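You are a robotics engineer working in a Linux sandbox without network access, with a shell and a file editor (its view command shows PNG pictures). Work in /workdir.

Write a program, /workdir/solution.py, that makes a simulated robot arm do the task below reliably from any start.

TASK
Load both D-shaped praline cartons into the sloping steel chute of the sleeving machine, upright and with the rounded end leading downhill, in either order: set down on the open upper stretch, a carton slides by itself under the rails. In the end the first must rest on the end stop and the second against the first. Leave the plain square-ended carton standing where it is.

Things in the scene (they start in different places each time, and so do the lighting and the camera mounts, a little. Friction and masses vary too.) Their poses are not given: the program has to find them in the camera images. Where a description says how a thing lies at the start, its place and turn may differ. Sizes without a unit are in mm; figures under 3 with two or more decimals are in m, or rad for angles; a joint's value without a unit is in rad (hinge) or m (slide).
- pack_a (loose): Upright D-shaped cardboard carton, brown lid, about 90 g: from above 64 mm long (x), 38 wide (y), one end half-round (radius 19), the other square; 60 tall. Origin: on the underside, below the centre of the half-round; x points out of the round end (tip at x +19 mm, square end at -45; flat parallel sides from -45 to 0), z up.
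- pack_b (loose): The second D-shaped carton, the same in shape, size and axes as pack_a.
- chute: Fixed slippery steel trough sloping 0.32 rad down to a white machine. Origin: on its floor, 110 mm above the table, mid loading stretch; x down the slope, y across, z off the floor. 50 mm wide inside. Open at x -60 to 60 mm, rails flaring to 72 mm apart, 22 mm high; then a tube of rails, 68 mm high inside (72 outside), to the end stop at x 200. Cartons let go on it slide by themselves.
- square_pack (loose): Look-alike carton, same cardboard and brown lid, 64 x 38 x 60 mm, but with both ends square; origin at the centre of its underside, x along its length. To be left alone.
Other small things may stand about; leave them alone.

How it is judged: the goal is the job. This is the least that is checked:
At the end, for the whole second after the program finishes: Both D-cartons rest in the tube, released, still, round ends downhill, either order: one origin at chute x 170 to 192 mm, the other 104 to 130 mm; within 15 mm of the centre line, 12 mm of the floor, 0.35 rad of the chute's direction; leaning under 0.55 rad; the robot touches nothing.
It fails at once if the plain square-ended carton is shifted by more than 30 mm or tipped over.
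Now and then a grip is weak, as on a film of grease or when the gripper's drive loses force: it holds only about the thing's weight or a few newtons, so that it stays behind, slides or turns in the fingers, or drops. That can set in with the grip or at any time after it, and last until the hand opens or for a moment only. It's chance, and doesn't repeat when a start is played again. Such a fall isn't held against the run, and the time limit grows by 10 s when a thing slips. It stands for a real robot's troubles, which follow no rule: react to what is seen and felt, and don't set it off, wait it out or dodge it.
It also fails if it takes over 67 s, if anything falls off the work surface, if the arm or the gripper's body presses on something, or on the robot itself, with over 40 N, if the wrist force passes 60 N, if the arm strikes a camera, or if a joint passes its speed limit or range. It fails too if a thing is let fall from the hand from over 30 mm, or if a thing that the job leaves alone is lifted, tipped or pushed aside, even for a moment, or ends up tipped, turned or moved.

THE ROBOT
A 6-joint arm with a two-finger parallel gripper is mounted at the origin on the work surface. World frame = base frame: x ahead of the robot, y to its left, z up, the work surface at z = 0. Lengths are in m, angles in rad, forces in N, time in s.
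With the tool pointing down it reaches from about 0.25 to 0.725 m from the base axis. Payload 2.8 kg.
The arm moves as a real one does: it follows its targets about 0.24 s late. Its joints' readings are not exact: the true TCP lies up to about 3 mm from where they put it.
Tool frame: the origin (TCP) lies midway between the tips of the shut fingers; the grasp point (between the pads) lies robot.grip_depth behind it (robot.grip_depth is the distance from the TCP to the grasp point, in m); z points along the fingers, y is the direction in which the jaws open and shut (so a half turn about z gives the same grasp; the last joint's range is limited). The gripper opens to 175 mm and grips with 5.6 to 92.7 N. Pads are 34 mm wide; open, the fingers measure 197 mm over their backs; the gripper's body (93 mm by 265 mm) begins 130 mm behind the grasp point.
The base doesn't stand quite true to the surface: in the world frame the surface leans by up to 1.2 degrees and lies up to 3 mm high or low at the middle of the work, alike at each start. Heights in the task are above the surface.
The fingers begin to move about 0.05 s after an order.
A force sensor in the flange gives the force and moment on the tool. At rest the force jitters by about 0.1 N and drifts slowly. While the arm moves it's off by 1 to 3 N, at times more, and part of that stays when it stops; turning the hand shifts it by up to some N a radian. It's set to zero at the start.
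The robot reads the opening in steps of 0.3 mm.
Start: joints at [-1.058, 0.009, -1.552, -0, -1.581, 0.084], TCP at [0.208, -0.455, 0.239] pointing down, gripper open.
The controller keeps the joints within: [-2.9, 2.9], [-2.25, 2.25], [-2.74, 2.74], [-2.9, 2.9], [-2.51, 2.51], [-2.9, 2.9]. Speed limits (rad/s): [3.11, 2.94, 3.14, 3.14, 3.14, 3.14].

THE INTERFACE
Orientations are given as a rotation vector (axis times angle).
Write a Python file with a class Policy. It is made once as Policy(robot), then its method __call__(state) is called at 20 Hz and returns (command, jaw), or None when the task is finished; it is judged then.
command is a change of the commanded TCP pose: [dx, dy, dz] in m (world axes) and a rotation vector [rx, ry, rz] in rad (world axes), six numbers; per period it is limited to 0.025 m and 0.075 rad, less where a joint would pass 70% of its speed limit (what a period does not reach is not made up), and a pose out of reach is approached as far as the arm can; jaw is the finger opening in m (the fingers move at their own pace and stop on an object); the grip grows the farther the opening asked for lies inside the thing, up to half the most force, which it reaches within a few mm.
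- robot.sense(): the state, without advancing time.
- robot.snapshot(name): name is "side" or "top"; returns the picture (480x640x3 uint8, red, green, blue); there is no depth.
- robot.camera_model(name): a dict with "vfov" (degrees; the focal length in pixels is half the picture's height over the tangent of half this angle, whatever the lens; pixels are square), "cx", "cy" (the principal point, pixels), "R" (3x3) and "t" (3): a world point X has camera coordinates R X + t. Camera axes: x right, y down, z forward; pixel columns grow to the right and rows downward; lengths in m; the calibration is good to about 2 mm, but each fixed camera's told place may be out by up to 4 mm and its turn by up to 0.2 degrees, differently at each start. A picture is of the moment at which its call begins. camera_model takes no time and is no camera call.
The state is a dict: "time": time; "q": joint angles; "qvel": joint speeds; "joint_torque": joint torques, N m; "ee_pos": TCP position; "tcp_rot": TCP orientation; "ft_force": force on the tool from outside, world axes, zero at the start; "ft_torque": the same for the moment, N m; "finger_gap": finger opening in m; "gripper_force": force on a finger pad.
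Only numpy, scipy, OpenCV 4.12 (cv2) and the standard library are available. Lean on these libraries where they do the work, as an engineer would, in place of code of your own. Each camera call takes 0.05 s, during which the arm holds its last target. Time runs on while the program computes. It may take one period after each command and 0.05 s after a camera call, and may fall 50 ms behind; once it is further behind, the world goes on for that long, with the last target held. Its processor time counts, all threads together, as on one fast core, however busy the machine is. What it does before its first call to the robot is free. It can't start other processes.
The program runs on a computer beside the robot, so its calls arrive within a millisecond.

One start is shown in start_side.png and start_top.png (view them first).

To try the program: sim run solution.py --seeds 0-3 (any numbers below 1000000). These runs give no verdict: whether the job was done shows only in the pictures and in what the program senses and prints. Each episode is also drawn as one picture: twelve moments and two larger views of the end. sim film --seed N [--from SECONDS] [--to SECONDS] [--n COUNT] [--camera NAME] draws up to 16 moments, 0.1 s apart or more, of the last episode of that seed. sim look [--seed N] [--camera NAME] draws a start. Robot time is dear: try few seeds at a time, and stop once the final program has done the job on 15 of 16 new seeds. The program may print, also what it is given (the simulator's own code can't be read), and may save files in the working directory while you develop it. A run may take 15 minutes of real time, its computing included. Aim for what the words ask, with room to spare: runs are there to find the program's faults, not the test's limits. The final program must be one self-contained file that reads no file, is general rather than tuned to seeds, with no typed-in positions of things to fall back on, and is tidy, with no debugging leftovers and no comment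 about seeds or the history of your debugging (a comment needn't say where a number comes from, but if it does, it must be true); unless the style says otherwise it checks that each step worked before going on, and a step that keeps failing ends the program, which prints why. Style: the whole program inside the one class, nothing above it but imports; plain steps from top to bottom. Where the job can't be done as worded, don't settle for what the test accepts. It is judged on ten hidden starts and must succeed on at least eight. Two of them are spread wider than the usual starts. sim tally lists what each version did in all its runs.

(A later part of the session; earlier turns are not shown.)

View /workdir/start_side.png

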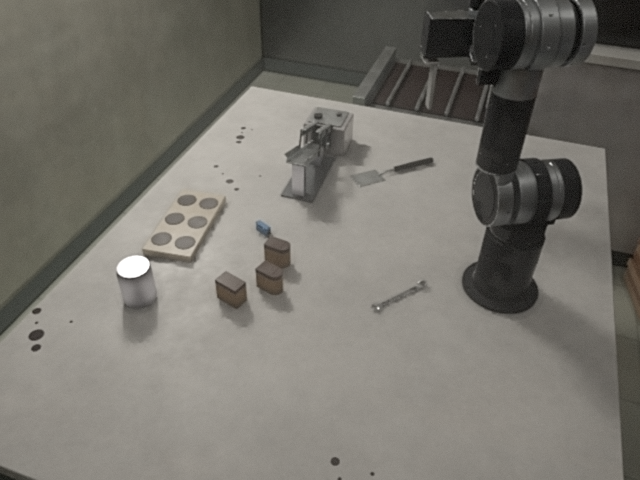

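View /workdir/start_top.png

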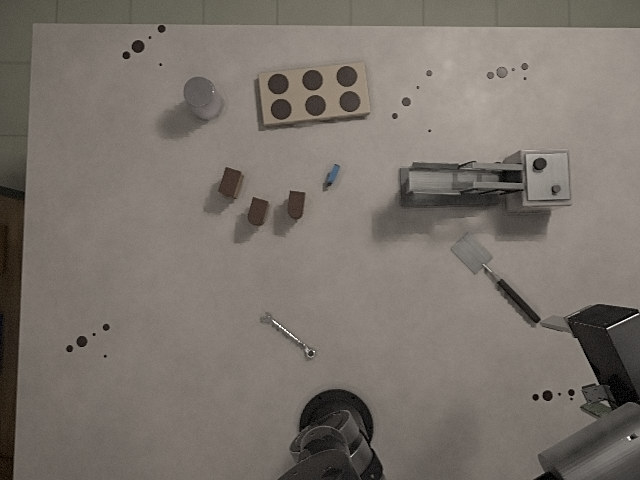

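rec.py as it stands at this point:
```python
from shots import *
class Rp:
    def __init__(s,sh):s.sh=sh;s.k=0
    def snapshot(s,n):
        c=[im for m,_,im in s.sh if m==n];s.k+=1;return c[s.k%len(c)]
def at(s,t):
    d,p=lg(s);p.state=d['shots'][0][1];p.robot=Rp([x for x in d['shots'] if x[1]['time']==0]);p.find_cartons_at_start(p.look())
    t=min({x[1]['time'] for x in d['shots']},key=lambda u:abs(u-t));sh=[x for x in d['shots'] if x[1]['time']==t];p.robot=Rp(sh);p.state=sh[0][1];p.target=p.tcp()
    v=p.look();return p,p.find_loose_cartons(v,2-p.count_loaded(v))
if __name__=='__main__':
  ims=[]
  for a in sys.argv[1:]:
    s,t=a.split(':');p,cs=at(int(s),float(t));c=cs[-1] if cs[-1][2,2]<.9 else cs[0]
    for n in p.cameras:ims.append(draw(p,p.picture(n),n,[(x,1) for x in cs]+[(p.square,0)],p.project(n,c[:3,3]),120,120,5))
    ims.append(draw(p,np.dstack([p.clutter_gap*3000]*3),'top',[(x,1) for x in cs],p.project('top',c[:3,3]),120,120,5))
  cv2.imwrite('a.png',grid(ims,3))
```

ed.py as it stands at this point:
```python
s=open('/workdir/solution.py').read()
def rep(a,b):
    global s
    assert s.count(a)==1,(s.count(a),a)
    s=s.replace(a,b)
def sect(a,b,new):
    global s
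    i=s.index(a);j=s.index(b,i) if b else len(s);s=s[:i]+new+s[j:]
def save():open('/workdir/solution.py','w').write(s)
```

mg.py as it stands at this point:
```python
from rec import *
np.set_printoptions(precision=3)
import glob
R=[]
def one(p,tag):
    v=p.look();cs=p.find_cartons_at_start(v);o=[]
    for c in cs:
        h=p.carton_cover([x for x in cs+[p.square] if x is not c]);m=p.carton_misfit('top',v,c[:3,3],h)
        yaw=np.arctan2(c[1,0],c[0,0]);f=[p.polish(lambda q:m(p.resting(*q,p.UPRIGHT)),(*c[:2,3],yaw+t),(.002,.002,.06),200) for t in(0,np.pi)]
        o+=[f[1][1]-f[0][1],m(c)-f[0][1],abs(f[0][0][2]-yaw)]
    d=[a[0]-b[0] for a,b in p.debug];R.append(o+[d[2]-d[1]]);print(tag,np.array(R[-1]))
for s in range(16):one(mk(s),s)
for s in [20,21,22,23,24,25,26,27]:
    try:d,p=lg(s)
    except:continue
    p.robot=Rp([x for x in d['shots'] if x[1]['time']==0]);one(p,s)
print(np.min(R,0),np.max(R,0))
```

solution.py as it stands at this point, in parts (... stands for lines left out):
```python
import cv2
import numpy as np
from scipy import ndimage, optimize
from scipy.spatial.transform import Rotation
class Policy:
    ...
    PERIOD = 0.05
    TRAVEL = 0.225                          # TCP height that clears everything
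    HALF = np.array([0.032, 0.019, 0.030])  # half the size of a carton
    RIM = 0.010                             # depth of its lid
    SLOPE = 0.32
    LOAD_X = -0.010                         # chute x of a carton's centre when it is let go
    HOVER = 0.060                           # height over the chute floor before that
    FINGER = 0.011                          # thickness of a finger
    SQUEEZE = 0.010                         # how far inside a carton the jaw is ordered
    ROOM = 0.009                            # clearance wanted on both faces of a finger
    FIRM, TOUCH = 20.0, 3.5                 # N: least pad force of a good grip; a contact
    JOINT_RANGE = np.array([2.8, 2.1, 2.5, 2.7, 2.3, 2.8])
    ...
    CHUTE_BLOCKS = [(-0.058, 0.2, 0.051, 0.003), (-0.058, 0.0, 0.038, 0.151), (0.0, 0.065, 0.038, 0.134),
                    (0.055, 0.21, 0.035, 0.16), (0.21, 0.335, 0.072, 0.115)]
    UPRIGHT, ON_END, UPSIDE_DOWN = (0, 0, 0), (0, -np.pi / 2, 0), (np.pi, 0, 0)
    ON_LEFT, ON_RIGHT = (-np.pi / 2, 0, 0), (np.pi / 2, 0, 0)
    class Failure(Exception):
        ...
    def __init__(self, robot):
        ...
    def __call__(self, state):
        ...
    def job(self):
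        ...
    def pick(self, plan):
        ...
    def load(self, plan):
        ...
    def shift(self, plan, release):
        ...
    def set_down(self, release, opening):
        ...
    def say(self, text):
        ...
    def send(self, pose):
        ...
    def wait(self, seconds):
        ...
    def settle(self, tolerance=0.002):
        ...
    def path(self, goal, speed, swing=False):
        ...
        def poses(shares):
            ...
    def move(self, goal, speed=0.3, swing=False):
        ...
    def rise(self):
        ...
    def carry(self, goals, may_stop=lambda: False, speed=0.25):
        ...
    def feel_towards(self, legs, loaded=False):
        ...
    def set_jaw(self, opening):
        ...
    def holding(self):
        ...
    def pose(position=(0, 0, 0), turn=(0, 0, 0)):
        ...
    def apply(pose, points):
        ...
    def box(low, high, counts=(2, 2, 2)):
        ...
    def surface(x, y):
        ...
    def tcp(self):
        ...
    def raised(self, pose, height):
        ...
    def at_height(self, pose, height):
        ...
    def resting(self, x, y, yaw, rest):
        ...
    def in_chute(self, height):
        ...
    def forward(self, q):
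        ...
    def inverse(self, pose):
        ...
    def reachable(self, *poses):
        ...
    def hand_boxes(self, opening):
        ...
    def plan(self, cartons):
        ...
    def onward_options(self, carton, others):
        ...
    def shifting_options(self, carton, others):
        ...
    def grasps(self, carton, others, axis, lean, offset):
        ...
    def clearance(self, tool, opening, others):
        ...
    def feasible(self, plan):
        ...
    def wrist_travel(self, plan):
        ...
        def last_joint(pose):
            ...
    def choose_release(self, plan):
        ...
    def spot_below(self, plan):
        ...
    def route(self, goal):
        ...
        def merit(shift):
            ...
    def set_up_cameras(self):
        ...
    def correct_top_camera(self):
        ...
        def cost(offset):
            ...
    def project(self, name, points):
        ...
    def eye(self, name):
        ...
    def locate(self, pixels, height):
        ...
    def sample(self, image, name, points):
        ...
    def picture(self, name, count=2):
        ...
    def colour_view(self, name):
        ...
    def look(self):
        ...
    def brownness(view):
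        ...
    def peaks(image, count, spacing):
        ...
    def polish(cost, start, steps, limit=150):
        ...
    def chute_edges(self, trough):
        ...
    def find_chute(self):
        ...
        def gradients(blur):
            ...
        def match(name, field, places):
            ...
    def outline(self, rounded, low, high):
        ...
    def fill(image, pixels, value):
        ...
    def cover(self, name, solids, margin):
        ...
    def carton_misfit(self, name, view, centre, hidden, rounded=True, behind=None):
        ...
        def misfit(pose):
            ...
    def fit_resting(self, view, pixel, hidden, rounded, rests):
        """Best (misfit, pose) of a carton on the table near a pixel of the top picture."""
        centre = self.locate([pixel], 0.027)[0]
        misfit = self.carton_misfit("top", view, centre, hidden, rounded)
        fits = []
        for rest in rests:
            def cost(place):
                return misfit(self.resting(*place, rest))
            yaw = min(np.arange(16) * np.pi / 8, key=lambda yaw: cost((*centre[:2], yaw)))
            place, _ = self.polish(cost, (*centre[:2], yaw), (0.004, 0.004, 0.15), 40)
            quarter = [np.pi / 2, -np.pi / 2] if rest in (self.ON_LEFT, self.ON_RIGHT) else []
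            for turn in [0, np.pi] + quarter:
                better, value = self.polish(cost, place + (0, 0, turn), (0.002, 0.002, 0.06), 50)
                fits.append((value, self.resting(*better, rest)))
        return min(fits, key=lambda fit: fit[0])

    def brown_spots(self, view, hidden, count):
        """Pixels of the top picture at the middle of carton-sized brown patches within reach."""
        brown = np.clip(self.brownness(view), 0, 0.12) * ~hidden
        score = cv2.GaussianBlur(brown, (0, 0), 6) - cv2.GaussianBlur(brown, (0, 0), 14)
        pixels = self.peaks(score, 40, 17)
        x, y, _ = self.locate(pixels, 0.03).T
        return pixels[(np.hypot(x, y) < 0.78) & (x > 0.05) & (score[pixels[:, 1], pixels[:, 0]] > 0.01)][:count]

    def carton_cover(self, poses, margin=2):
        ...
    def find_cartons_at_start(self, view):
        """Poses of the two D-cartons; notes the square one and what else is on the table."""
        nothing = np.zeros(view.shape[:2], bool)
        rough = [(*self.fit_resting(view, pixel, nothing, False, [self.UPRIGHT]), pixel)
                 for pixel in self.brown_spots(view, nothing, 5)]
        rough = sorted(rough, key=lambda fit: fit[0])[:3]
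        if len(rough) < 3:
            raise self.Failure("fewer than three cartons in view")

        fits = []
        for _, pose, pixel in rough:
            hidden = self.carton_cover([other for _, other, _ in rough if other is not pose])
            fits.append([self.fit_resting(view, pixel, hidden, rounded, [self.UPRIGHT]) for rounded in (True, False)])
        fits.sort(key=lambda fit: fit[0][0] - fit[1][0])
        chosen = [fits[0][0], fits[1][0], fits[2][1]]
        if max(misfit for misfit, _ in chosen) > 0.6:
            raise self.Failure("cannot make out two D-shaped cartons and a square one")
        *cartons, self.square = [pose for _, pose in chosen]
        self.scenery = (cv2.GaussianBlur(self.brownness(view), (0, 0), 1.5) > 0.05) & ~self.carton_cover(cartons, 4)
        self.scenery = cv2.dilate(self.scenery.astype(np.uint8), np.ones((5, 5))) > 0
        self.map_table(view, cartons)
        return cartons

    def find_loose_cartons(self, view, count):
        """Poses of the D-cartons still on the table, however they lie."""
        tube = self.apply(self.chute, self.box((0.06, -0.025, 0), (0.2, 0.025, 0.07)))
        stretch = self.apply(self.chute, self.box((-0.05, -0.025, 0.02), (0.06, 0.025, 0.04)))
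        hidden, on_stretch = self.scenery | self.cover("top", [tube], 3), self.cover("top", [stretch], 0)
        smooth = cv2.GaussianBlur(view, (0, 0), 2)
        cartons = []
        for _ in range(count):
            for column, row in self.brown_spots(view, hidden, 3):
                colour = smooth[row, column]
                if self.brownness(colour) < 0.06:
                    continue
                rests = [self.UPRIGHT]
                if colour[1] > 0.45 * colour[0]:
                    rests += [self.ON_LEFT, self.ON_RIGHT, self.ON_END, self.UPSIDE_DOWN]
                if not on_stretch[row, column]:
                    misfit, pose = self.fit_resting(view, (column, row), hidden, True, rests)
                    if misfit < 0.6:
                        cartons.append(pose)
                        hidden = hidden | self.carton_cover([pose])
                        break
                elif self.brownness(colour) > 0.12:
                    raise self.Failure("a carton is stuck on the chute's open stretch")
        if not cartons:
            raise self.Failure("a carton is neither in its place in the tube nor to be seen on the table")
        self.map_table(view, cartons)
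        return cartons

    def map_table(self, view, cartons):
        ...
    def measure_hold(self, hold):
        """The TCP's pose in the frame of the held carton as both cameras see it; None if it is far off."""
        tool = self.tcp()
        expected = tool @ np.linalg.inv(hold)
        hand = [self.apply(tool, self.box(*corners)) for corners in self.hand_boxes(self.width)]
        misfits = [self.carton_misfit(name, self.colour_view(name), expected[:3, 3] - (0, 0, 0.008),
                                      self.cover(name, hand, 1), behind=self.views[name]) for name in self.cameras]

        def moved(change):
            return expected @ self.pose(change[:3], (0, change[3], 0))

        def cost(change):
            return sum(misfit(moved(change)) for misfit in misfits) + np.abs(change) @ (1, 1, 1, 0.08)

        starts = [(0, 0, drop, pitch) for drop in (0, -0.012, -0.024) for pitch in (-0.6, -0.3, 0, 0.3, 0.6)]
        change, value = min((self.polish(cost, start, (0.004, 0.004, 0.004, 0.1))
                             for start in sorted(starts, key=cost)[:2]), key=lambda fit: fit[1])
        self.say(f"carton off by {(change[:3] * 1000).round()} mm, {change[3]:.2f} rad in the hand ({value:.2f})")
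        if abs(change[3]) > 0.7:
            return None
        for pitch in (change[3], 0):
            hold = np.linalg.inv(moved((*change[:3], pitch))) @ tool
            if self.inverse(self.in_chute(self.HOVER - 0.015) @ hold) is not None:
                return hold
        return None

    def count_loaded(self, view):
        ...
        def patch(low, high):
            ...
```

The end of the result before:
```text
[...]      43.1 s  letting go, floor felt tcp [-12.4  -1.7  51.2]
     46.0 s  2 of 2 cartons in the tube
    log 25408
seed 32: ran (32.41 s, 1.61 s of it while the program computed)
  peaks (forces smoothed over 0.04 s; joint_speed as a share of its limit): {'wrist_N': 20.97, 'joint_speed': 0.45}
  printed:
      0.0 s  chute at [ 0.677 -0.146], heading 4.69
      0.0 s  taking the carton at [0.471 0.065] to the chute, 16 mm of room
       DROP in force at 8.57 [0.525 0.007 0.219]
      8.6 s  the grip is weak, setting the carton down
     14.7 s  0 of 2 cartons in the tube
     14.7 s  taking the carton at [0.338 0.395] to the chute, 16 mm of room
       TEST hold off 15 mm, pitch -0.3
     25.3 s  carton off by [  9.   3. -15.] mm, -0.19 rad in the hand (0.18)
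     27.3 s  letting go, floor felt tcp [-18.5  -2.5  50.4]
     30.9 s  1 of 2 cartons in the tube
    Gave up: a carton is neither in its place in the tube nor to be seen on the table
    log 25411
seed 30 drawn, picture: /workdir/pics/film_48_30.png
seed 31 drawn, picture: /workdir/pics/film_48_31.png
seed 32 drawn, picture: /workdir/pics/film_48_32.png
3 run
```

```bash
cd /workdir; python3 - <<'E'
from rec import *
np.set_printoptions(precision=3)
try:at(32,30.9)
except Exception as e:print(e)
d,p=lg(32);p.state=d['shots'][0][1];p.robot=Rp([x for x in d['shots'] if x[1]['time']==0]);p.find_cartons_at_start(p.look())
t=d['shots'][-1][1]['time'];p.robot=Rp([x for x in d['shots'] if x[1]['time']==t]);v=p.look()
for u in p.brown_spots(v,p.scenery,3):print(u,cv2.GaussianBlur(v,(0,0),2)[u[1],u[0]],p.fit_resting(v,u,p.scenery,True,[p.UPRIGHT])[0])
c=(370,200)
cv2.imwrite('a.png',grid([crop(p.picture('top'),c,260,200,3),crop(np.dstack([p.scenery*150.]*3).astype('f'),c,260,200,3)]+[crop(np.dstack([v[...,i]*500+60]*3),c,260,200,3) for i in (0,1)],2))
E
```

View /workdir/a.png

```text
a carton is neither in its place in the tube nor to be seen on the table
[348 199] [0.097 0.039 0.352] 0.6131689271359755
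[472 143] [0.095 0.043 0.222] 0.3693215638802501
[ 81 347] [0.025 0.006 0.489] 0.9600256478229233
```

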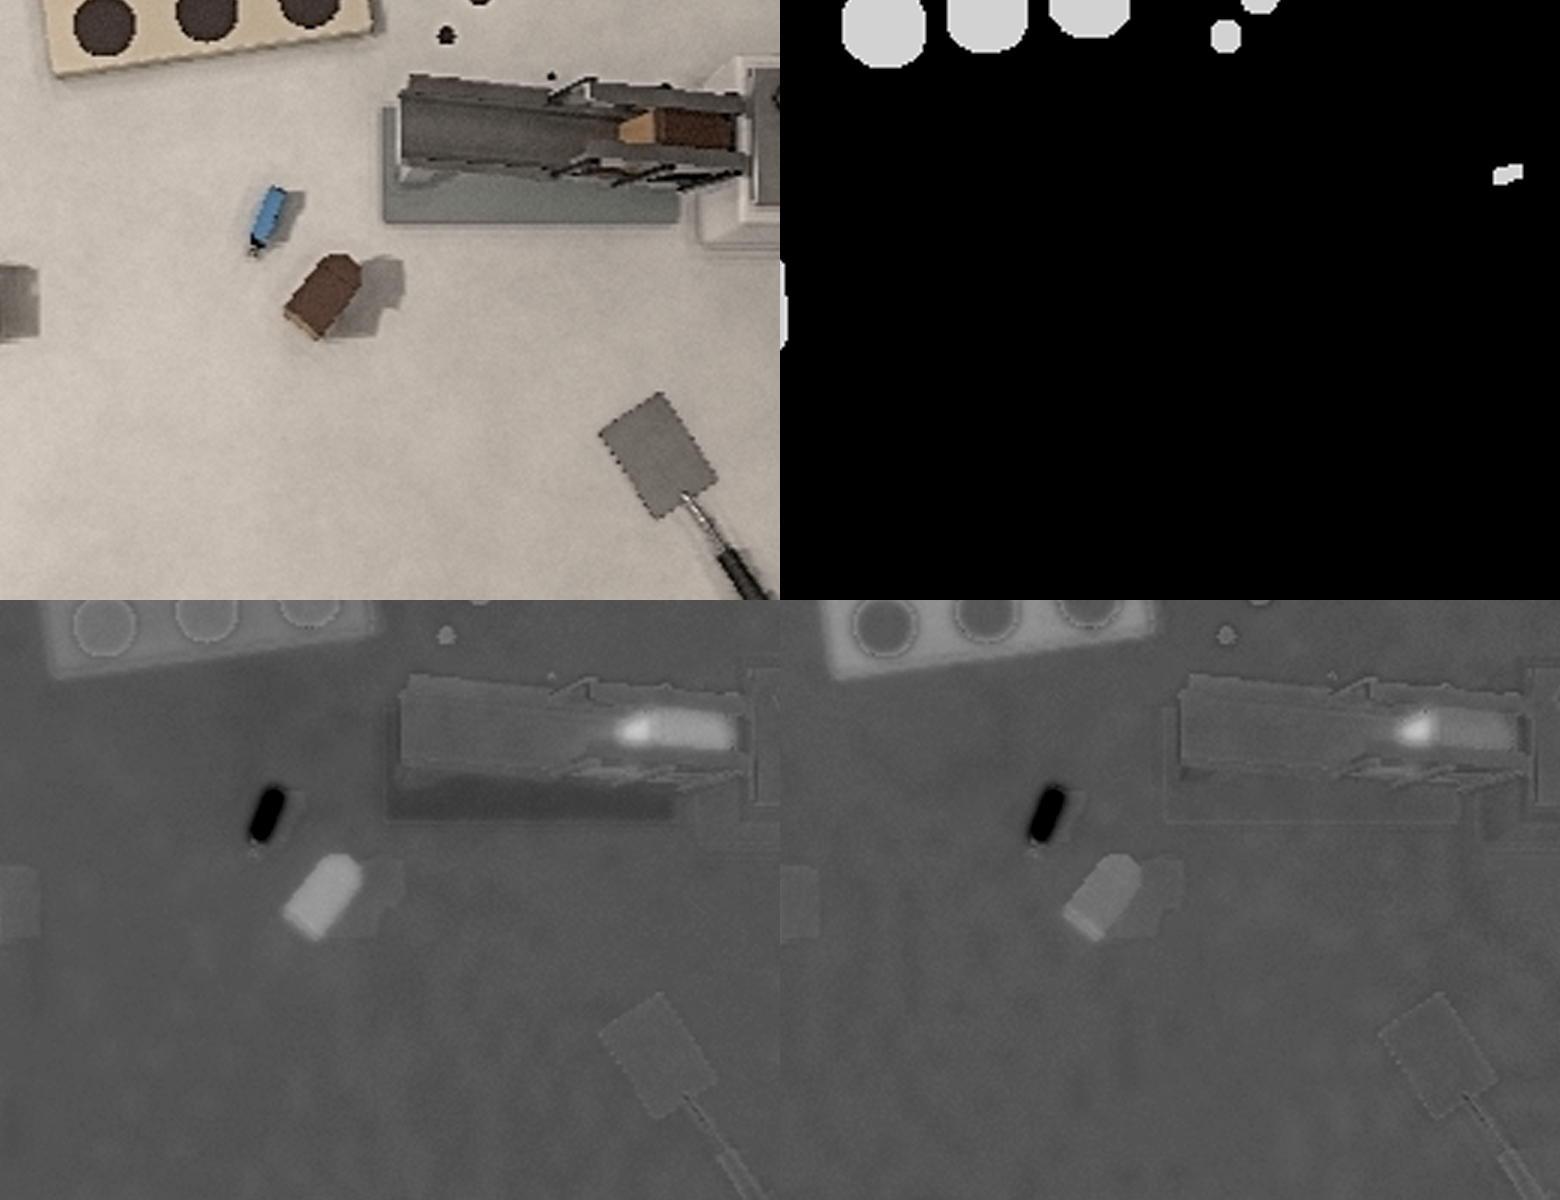

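```bash
cd /workdir; python3 - <<'E'
from ed import *
rep('''        misfit = self.carton_misfit("top", view, centre, hidden, rounded)
''','''        far = cv2.circle(np.ones(hidden.shape, np.uint8), tuple(map(int, pixel)), 24, 0, -1) > 0
        misfit = self.carton_misfit("top", np.maximum(view, -0.015), centre, hidden | far, rounded)
''')
rep('''        return pixels[(np.hypot(x, y) < 0.78) & (x > 0.05) & (score[pixels[:, 1], pixels[:, 0]] > 0.01)][:count]''',
'''        at = pixels[:, 1], pixels[:, 0]
        solid = (score[at] > 0.01) & (cv2.GaussianBlur(brown, (0, 0), 3)[at] > 0.06)
        return pixels[solid & (np.hypot(x, y) < 0.78) & (x > 0.05)][:count]''')
sect("                if self.brownness(colour) < 0.06:","        if not cartons:",'''                if on_stretch[row, column] and self.brownness(colour) > 0.12:
                    raise self.Failure("a carton is stuck on the chute's open stretch")
                rests = [self.UPRIGHT]
                if colour[1] > 0.45 * colour[0]:    # more tan than a lid
                    rests += [self.ON_LEFT, self.ON_RIGHT, self.ON_END, self.UPSIDE_DOWN]
                misfit, pose = self.fit_resting(view, (column, row), hidden, True, rests)
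                if misfit < 0.55:
                    cartons.append(pose)
                    hidden = hidden | self.carton_cover([pose])
                    break
''')
rep("(1, 1, 1, 0.08)","(1, 1, 1, 0.05)")
rep("        change, value = min((self.polish(cost, start, (0.004, 0.004, 0.004, 0.1))\n                             for","        change, _ = min((self.polish(cost, start, (0.004, 0.004, 0.004, 0.1))\n                         for")
rep(" rad in the hand ({value:.2f})"," rad in the hand")
save()
E
python3 - <<'E'
from rec import *
np.set_printoptions(precision=3)
for s in list(range(16))+[20,21,22,23,24,25,26,27,30,31,32]:
    if s<16:p=mk(s)
    else:d,p=lg(s);p.robot=Rp([x for x in d['shots'] if x[1]['time']==0])
    v=p.look();n=np.zeros((480,640),bool);U=p.brown_spots(v,n,5);b=cv2.GaussianBlur(np.clip(p.brownness(v),0,1),(0,0),3)
    print(s,[(round(float(p.fit_resting(v,u,n,False,[p.UPRIGHT])[0]),2),round(float(b[u[1],u[0]]),2)) for u in U])
for s,t in((32,30.9),(32,14.7),(24,13.1),(25,13.2),(20,33.5),(21,35),(22,34.8),(27,12.8)):print(s,[(c[:3,3],c[2,:3].round()) for c in at(s,t)[1]])
E
sed -i 's/d=\[a\[0\]-b\[0\] for a,b in p.debug\];R.append(o+\[d\[2\]-d\[1\]\])/R.append(o)/; s/^def one(p,tag):/def one(p,tag):\n    print=lambda *a:0/' mg.py; python3 mg.py
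```

```text
0 [(0.14, 0.14), (0.11, 0.19), (0.1, 0.19), (0.83, 0.13), (0.89, 0.11)]
1 [(0.09, 0.19), (0.12, 0.19), (0.1, 0.22), (0.81, 0.12), (0.85, 0.07)]
2 [(0.14, 0.18), (0.1, 0.19), (0.12, 0.21), (0.92, 0.1), (0.87, 0.09)]
3 [(0.12, 0.16), (0.11, 0.18), (0.16, 0.14), (0.86, 0.12), (0.81, 0.14)]
4 [(0.16, 0.16), (0.1, 0.19), (0.16, 0.17), (0.88, 0.12), (0.52, 0.11)]
5 [(0.14, 0.16), (0.12, 0.21), (0.11, 0.2), (0.9, 0.11), (0.7, 0.06)]
6 [(0.15, 0.13), (0.15, 0.13), (0.15, 0.13), (0.84, 0.13), (0.92, 0.06)]
7 [(0.12, 0.2), (0.1, 0.16), (0.12, 0.18), (0.83, 0.13), (0.88, 0.13)]
8 [(0.13, 0.22), (0.11, 0.23), (0.11, 0.21), (0.82, 0.11)]
9 [(0.16, 0.14), (0.19, 0.22), (0.17, 0.2), (0.93, 0.11)]
10 [(0.16, 0.13), (0.16, 0.12), (0.18, 0.11), (0.78, 0.11)]
11 [(0.12, 0.2), (0.12, 0.2), (0.12, 0.19), (0.87, 0.09), (0.84, 0.09)]
12 [(0.11, 0.2), (0.07, 0.23), (0.11, 0.18), (0.81, 0.12), (0.89, 0.08)]
13 [(0.17, 0.11), (0.2, 0.12), (0.24, 0.08), (0.86, 0.07)]
14 [(0.14, 0.19), (0.1, 0.2), (0.16, 0.17), (0.83, 0.16), (0.86, 0.13)]
15 [(0.15, 0.11), (0.19, 0.1), (0.23, 0.1), (0.87, 0.06)]
20 [(0.14, 0.21), (0.1, 0.22), (0.12, 0.22), (0.86, 0.12)]
21 [(0.2, 0.12), (0.22, 0.1), (0.22, 0.1), (0.9, 0.13), (0.89, 0.07)]
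22 [(0.13, 0.19), (0.13, 0.14), (0.15, 0.17), (0.86, 0.14), (0.86, 0.13)]
23 [(0.09, 0.17), (0.12, 0.17), (0.13, 0.16), (0.86, 0.1), (0.81, 0.11)]
24 [(0.18, 0.15), (0.18, 0.13), (0.12, 0.18), (0.85, 0.17), (0.91, 0.06)]
25 [(0.18, 0.11), (0.18, 0.1), (0.2, 0.1), (0.87, 0.06)]
26 [(0.11, 0.17), (0.14, 0.15), (0.1, 0.16), (0.85, 0.1), (0.9, 0.07)]
27 [(0.12, 0.19), (0.14, 0.15), (0.15, 0.17), (0.86, 0.11), (0.86, 0.11)]
30 [(0.15, 0.16), (0.16, 0.13), (0.16, 0.14), (0.86, 0.1), (0.87, 0.09)]
31 [(0.1, 0.24), (0.08, 0.22), (0.11, 0.22), (0.82, 0.11), (0.86, 0.07)]
32 [(0.13, 0.14), (0.14, 0.18), (0.21, 0.13), (0.87, 0.15)]
32 [(array([ 0.563, -0.036,  0.028]), array([0., 0., 1.]))]
32 [(array([ 0.563, -0.036,  0.028]), array([0., 0., 1.])), (array([0.336, 0.396, 0.025]), array([0., 0., 1.]))]
24 [(array([ 0.55 , -0.001,  0.027]), array([0., 0., 1.])), (array([0.505, 0.086, 0.027]), array([0., 0., 1.]))]
25 [(array([0.509, 0.015, 0.029]), array([1., 0., 0.])), (array([0.405, 0.381, 0.025]), array([0., 0., 1.]))]
20 [(array([0.363, 0.242, 0.015]), array([0., 1., 0.]))]
21 [(array([ 0.562, -0.119,  0.017]), array([ 0., -1.,  0.]))]
22 [(array([0.503, 0.344, 0.027]), array([1., 0., 0.]))]
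27 [(array([0.483, 0.33 , 0.025]), array([0., 0., 1.])), (array([ 0.689, -0.26 ,  0.029]), array([0., 0., 1.]))]
[0.02  0.    0.    0.015 0.    0.   ] [0.04  0.001 0.021 0.031 0.001 0.018]
```

```bash
cd /workdir; python3 - <<'E'
from ed import *
rep("(0, 0), 3)[at] > 0.06)","(0, 0), 3)[at] > 0.045)")
rep('''        self.scenery = (cv2.GaussianBlur(self.brownness(view), (0, 0), 1.5) > 0.05) & ~self.carton_cover(cartons, 4)
        self.scenery = cv2.dilate(self.scenery.astype(np.uint8), np.ones((5, 5))) > 0
''','''        brown = (cv2.GaussianBlur(self.brownness(view), (0, 0), 1.5) > 0.05) & ~self.carton_cover(cartons, 4)
        self.scenery = (cv2.dilate(brown.astype(np.uint8), np.ones((5, 5))) > 0) | self.carton_cover([self.square])
''')
save()
from rec import *
import glob,re
np.set_printoptions(precision=3)
for f in sorted(glob.glob('logs/s*.pk')):
    s=int(re.findall(r'\d+',f)[0]);d,p=lg(s)
    if 'white' not in d:continue
    o=[]
    for t in (0,d['shots'][-1][1]['time']):
        p.robot=Rp([x for x in d['shots'] if x[1]['time']==t]);v=p.colour_view('top')
        def patch(low, high):
            points = p.apply(p.chute, p.box(low, high, (8, 3, 3)))
            return np.median([p.sample(v[..., i], "top", points) for i in range(3)], axis=1)
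        P=[patch((0.146, -0.005, 0.06), (0.18, 0.005, 0.06)),patch((0.082, -0.005, 0.06), (0.116, 0.005, 0.06)),patch((0.072, -0.008, 0.018), (0.072, 0.008, 0.036))]
        o.append(np.array([p.brownness(x) for x in P]))
    print(s,*o,np.array([x[1]/x[0] for x in P[:2]]))
E
sim run solution.py --seeds 100-107 | tee f1.txt
```

```text
0 [-0.017 -0.013 -0.015] [0.267 0.245 0.212] [0.353 0.293]
1 [-0.053 -0.025 -0.024] [0.313 0.305 0.235] [0.478 0.472]
10 [-0.023 -0.025 -0.024] [0.267 0.247 0.195] [0.405 0.394]
11 [-0.005 -0.012 -0.017] [0.264 0.285 0.2  ] [0.373 0.332]
12 [-0.024 -0.016 -0.016] [0.182 0.121 0.216] [0.28  0.176]
13 [-0.018 -0.039 -0.04 ] [0.15  0.133 0.161] [0.393 0.454]
14 [ 0.016  0.    -0.001] [0.249 0.261 0.209] [0.4   0.424]
15 [ 0.005  0.001 -0.008] [0.099 0.091 0.11 ] [0.361 0.338]
2 [0.005 0.001 0.008] [0.295 0.279 0.199] [0.437 0.459]
20 [ 0.001 -0.002  0.004] [0.105 0.106 0.121] [0.285 0.224]
21 [0.004 0.004 0.001] [0.326 0.318 0.215] [0.386 0.386]
22 [-0.025 -0.022 -0.019] [-0.008  0.128  0.211] [3.787 0.759]
23 [0.008 0.003 0.003] [0.226 0.22  0.21 ] [0.379 0.369]
24 [-0.001 -0.006 -0.006] [0.278 0.125 0.015] [0.407 0.543]
25 [ 0.001 -0.003 -0.008] [ 0.126  0.059 -0.004] [0.428 0.584]
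26 [-0.009 -0.007 -0.013] [0.189 0.193 0.193] [0.438 0.437]
27 [-0.023 -0.026 -0.028] [0.29  0.277 0.22 ] [0.405 0.381]
3 [0.016 0.029 0.024] [0.266 0.253 0.183] [0.406 0.383]
30 [ 0.004 -0.01  -0.011] [0.132 0.17  0.17 ] [0.388 0.375]
31 [0.029 0.029 0.025] [0.298 0.288 0.249] [0.367 0.389]
32 [0.011 0.015 0.007] [0.297 0.154 0.026] [0.463 0.911]
8 [-0.006 -0.018 -0.022] [0.283 0.255 0.228] [0.369 0.368]
9 [-0.022 -0.029 -0.029] [0.284 0.252 0.185] [0.338 0.34 ]
seed 100: ran (35.0 s, 1.2 s of it while the program computed)
  peaks (forces smoothed over 0.04 s; joint_speed as a share of its limit): {'wrist_N': 10.54, 'joint_speed': 0.34}
  printed:
      0.0 s  chute at [ 0.623 -0.185], heading 4.60
      0.0 s  taking the carton at [0.468 0.259] to the chute, 16 mm of room
     12.0 s  carton off by [4. 1. 0.] mm, 0.00 rad in the hand
     14.6 s  letting go, floor felt
     17.4 s  1 of 2 cartons in the tube
     17.4 s  taking the carton at [0.555 0.148] to the chute, 10 mm of room
     27.4 s  carton off by [0. 0. 0.] mm, 0.00 rad in the hand
     30.0 s  letting go, floor felt
     33.5 s  2 of 2 cartons in the tube
seed 101: ran (32.4 s, 1.3 s of it while the program computed)
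  peaks (forces smoothed over 0.04 s; joint_speed as a share of its limit): {'wrist_N': 9.06, 'joint_speed': 0.29}
  printed:
      0.0 s  chute at [ 0.634 -0.157], heading 4.78
      0.0 s  taking the carton at [0.53  0.295] to the chute, 9 mm of room
     11.4 s  carton off by [ 1. -1. -2.] mm, -0.00 rad in the hand
     13.7 s  letting go, floor felt
     16.6 s  1 of 2 cartons in the tube
     16.6 s  taking the carton at [0.52  0.216] to the chute, 16 mm of room
     25.8 s  carton off by [ 4. -2. -4.] mm, -0.00 rad in the hand
     28.1 s  letting go, floor felt
     30.9 s  2 of 2 cartons in the tube
seed 102: ran (36.16 s, 1.16 s of it while the program computed)
  peaks (forces smoothed over 0.04 s; joint_speed as a share of its limit): {'wrist_N': 15.16, 'joint_speed': 0.35}
  printed:
      0.0 s  chute at [ 0.564 -0.09 ], heading 4.86
      0.0 s  taking the carton at [0.586 0.315] to the chute, 16 mm of room
     11.2 s  carton off by [5. 2. 0.] mm, -0.00 rad in the hand
     13.9 s  letting go, floor felt
     17.6 s  1 of 2 cartons in the tube
     17.6 s  taking the carton at [0.448 0.407] to the chute, 16 mm of room
     28.4 s  carton off by [ 6.  2. -0.] mm, -0.01 rad in the hand
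     31.0 s  letting go, floor felt
     34.7 s  2 of 2 cartons in the tube
seed 103: ran (33.8 s, 1.2 s of it while the program computed)
  peaks (forces smoothed over 0.04 s; joint_speed as a share of its limit): {'wrist_N': 8.88, 'joint_speed': 0.53}
  printed:
      0.0 s  chute at [ 0.533 -0.13 ], heading 4.93
      0.0 s  taking the carton at [0.339 0.327] to the chute, 16 mm of room
     11.7 s  carton off by [ 1. -1. -1.] mm, -0.00 rad in the hand
     14.1 s  letting go, floor felt
     17.9 s  1 of 2 cartons in the tube
     17.9 s  taking the carton at [0.483 0.062] to the chute, 12 mm of room
     26.2 s  carton off by [ 4. -0. -1.] mm, -0.01 rad in the hand
     28.6 s  letting go, floor felt
     32.3 s  2 of 2 cartons in the tube
seed 104: ran (33.89 s, 1.14 s of it while the program computed)
  peaks (forces smoothed over 0.04 s; joint_speed as a share of its limit): {'wrist_N': 9.11, 'joint_speed': 0.39}
  printed:
      0.0 s  chute at [ 0.612 -0.052], heading 4.94
      0.0 s  taking the carton at [0.435 0.083] to the chute, 16 mm of room
     10.9 s  carton off by [-1.  0.  0.] mm, 0.00 rad in the hand
     13.5 s  letting go, floor felt
     17.2 s  1 of 2 cartons in the tube
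     17.2 s  taking the carton at [0.526 0.233] to the chute, 16 mm of room
     26.1 s  carton off by [2. 1. 0.] mm, -0.00 rad in the hand
     28.6 s  letting go, floor felt
     32.4 s  2 of 2 cartons in the tube
seed 105: ran (36.58 s, 1.02 s of it while the program computed)
  peaks (forces smoothed over 0.04 s; joint_speed as a share of its limit): {'wrist_N': 9.57, 'joint_speed': 0.53}
  printed:
      0.0 s  chute at [ 0.623 -0.133], heading 4.72
      0.0 s  taking the carton at [0.55  0.186] to the chute, 16 mm of room
      7.2 s  the grip is weak, setting the carton down
     13.5 s  carton off by [ 7. -0.  3.] mm, 0.00 rad in the hand
     16.3 s  letting go, floor felt
     19.9 s  1 of 2 cartons in the tube
     19.9 s  taking the carton at [0.455 0.051] to the chute, 16 mm of room
     29.4 s  carton off by [ 7. -0.  2.] mm, -0.00 rad in the hand
     32.2 s  letting go, floor felt
     35.1 s  2 of 2 cartons in the tube
seed 106: ran (39.53 s, 1.23 s of it while the program computed)
  peaks (forces smoothed over 0.04 s; joint_speed as a share of its limit): {'wrist_N': 10.38, 'joint_speed': 0.51}
  printed:
      0.0 s  chute at [ 0.512 -0.205], heading 4.69
      0.0 s  taking the carton at [0.478 0.263] to the chute, 16 mm of room
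      8.4 s  the grip is weak, setting the carton down
     16.0 s  carton off by [ 1. -0.  0.] mm, -0.00 rad in the hand
     18.6 s  letting go, floor felt
     22.1 s  1 of 2 cartons in the tube
     22.1 s  taking the carton at [0.527 0.17 ] to the chute, 12 mm of room
     31.8 s  carton off by [ 6. -0.  1.] mm, -0.00 rad in the hand
     34.5 s  letting go, floor felt
     38.0 s  2 of 2 cartons in the tube
seed 107: ran (34.48 s, 1.12 s of it while the program computed)
  peaks (forces smoothed over 0.04 s; joint_speed as a share of its limit): {'wrist_N': 13.86, 'joint_speed': 0.41}
  printed:
      0.0 s  chute at [ 0.478 -0.192], heading 4.85
      0.0 s  taking the carton at [0.319 0.298] to the chute, 16 mm of room
     11.3 s  carton off by [ 4. -1.  0.] mm, -0.00 rad in the hand
     13.9 s  letting go, floor felt
     17.6 s  1 of 2 cartons in the tube
     17.6 s  taking the carton at [0.482 0.186] to the chute, 16 mm of room
     27.8 s  carton off by [ 5. -1.  1.] mm, -0.00 rad in the hand
     30.5 s  letting go, floor felt
     33.0 s  2 of 2 cartons in the tube
seed 100 drawn, picture: /workdir/pics/film_56_100.png
seed 101 drawn, picture: /workdir/pics/film_56_101.png
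seed 102 drawn, picture: /workdir/pics/film_56_102.png
seed 103 drawn, picture: /workdir/pics/film_56_103.png
seed 104 drawn, picture: /workdir/pics/film_56_104.png
seed 105 drawn, picture: /workdir/pics/film_56_105.png
seed 106 drawn, picture: /workdir/pics/film_56_106.png
seed 107 drawn, picture: /workdir/pics/film_56_107.png
8 run
```

```bash
cd /workdir; sim run solution.py --seeds 108-115 > f2.txt; grep -vE 'drawn|chute at|taking|floor felt|1 of 2|printed' f2.txt; grep -c "floor felt" f2.txt; grep -o "[0-9]* mm of room" f2.txt | sort | uniq -c; python3 - <<'E'
import cv2,glob,numpy as np
for b,r in enumerate((range(100,108),range(108,116))):
    ims=[]
    for s in r:
        im=cv2.imread(glob.glob('pics/film_*_%d.png'%s)[0]);t=im[675:][90:300,130:600];t=np.clip(cv2.resize(t,None,fx=2,fy=2,interpolation=cv2.INTER_CUBIC)*1.4,0,255).astype('uint8');cv2.putText(t,str(s),(5,30),0,1,(0,0,255),2);ims.append(t)
    cv2.imwrite('end%d.png'%b,np.vstack([np.hstack(ims[i:i+2]) for i in range(0,8,2)]))
E
```

View /workdir/end0.png

View /workdir/end1.png

```text
seed 108: ran (35.24 s, 1.34 s of it while the program computed)
  peaks (forces smoothed over 0.04 s; joint_speed as a share of its limit): {'wrist_N': 10.88, 'joint_speed': 0.35}
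     13.5 s  carton off by [-0.  2.  0.] mm, 0.02 rad in the hand
     28.4 s  carton off by [1. 2. 2.] mm, -0.00 rad in the hand
     33.7 s  2 of 2 cartons in the tube
seed 109: ran (34.62 s, 1.47 s of it while the program computed)
  peaks (forces smoothed over 0.04 s; joint_speed as a share of its limit): {'wrist_N': 9.46, 'joint_speed': 0.55}
     10.8 s  carton off by [ 6. -1.  1.] mm, 0.00 rad in the hand
     26.7 s  carton off by [ 1. -0.  3.] mm, -0.00 rad in the hand
     33.1 s  2 of 2 cartons in the tube
seed 110: ran (33.77 s, 1.27 s of it while the program computed)
  peaks (forces smoothed over 0.04 s; joint_speed as a share of its limit): {'wrist_N': 16.87, 'joint_speed': 0.39}
     11.7 s  carton off by [-9. -1. 22.] mm, 0.04 rad in the hand
     27.8 s  carton off by [-14.  -7.  19.] mm, 0.26 rad in the hand
     32.3 s  2 of 2 cartons in the tube
seed 111: ran (36.38 s, 1.28 s of it while the program computed)
  peaks (forces smoothed over 0.04 s; joint_speed as a share of its limit): {'wrist_N': 9.51, 'joint_speed': 0.36}
     12.4 s  carton off by [ 3. -1.  2.] mm, -0.01 rad in the hand
     29.7 s  carton off by [ 7. -1.  3.] mm, -0.00 rad in the hand
     34.9 s  2 of 2 cartons in the tube
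seed 112: ran (34.64 s, 1.34 s of it while the program computed)
  peaks (forces smoothed over 0.04 s; joint_speed as a share of its limit): {'wrist_N': 10.61, 'joint_speed': 0.51}
     11.3 s  carton off by [0. 1. 1.] mm, 0.01 rad in the hand
     26.8 s  carton off by [4. 1. 1.] mm, 0.00 rad in the hand
     33.1 s  2 of 2 cartons in the tube
seed 113: ran (33.34 s, 1.14 s of it while the program computed)
  peaks (forces smoothed over 0.04 s; joint_speed as a share of its limit): {'wrist_N': 12.93, 'joint_speed': 0.47}
      9.9 s  carton off by [ 4. -1.  1.] mm, 0.00 rad in the hand
     25.6 s  carton off by [ 6. -1.  1.] mm, 0.00 rad in the hand
     31.8 s  2 of 2 cartons in the tube
seed 114: ran (33.28 s, 1.13 s of it while the program computed)
  peaks (forces smoothed over 0.04 s; joint_speed as a share of its limit): {'wrist_N': 8.84, 'joint_speed': 0.53}
     11.8 s  carton off by [ 4.  3. -1.] mm, -0.01 rad in the hand
     25.9 s  carton off by [ 4.  3. -4.] mm, 0.00 rad in the hand
     31.8 s  2 of 2 cartons in the tube
seed 115: ran (35.3 s, 0.95 s of it while the program computed)
  peaks (forces smoothed over 0.04 s; joint_speed as a share of its limit): {'wrist_N': 15.68, 'joint_speed': 0.34}
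     11.7 s  carton off by [2. 0. 0.] mm, 0.00 rad in the hand
     28.6 s  carton off by [-0.  1.  2.] mm, 0.02 rad in the hand
     33.8 s  2 of 2 cartons in the tube
8 run
16
     16 16 mm of room
```

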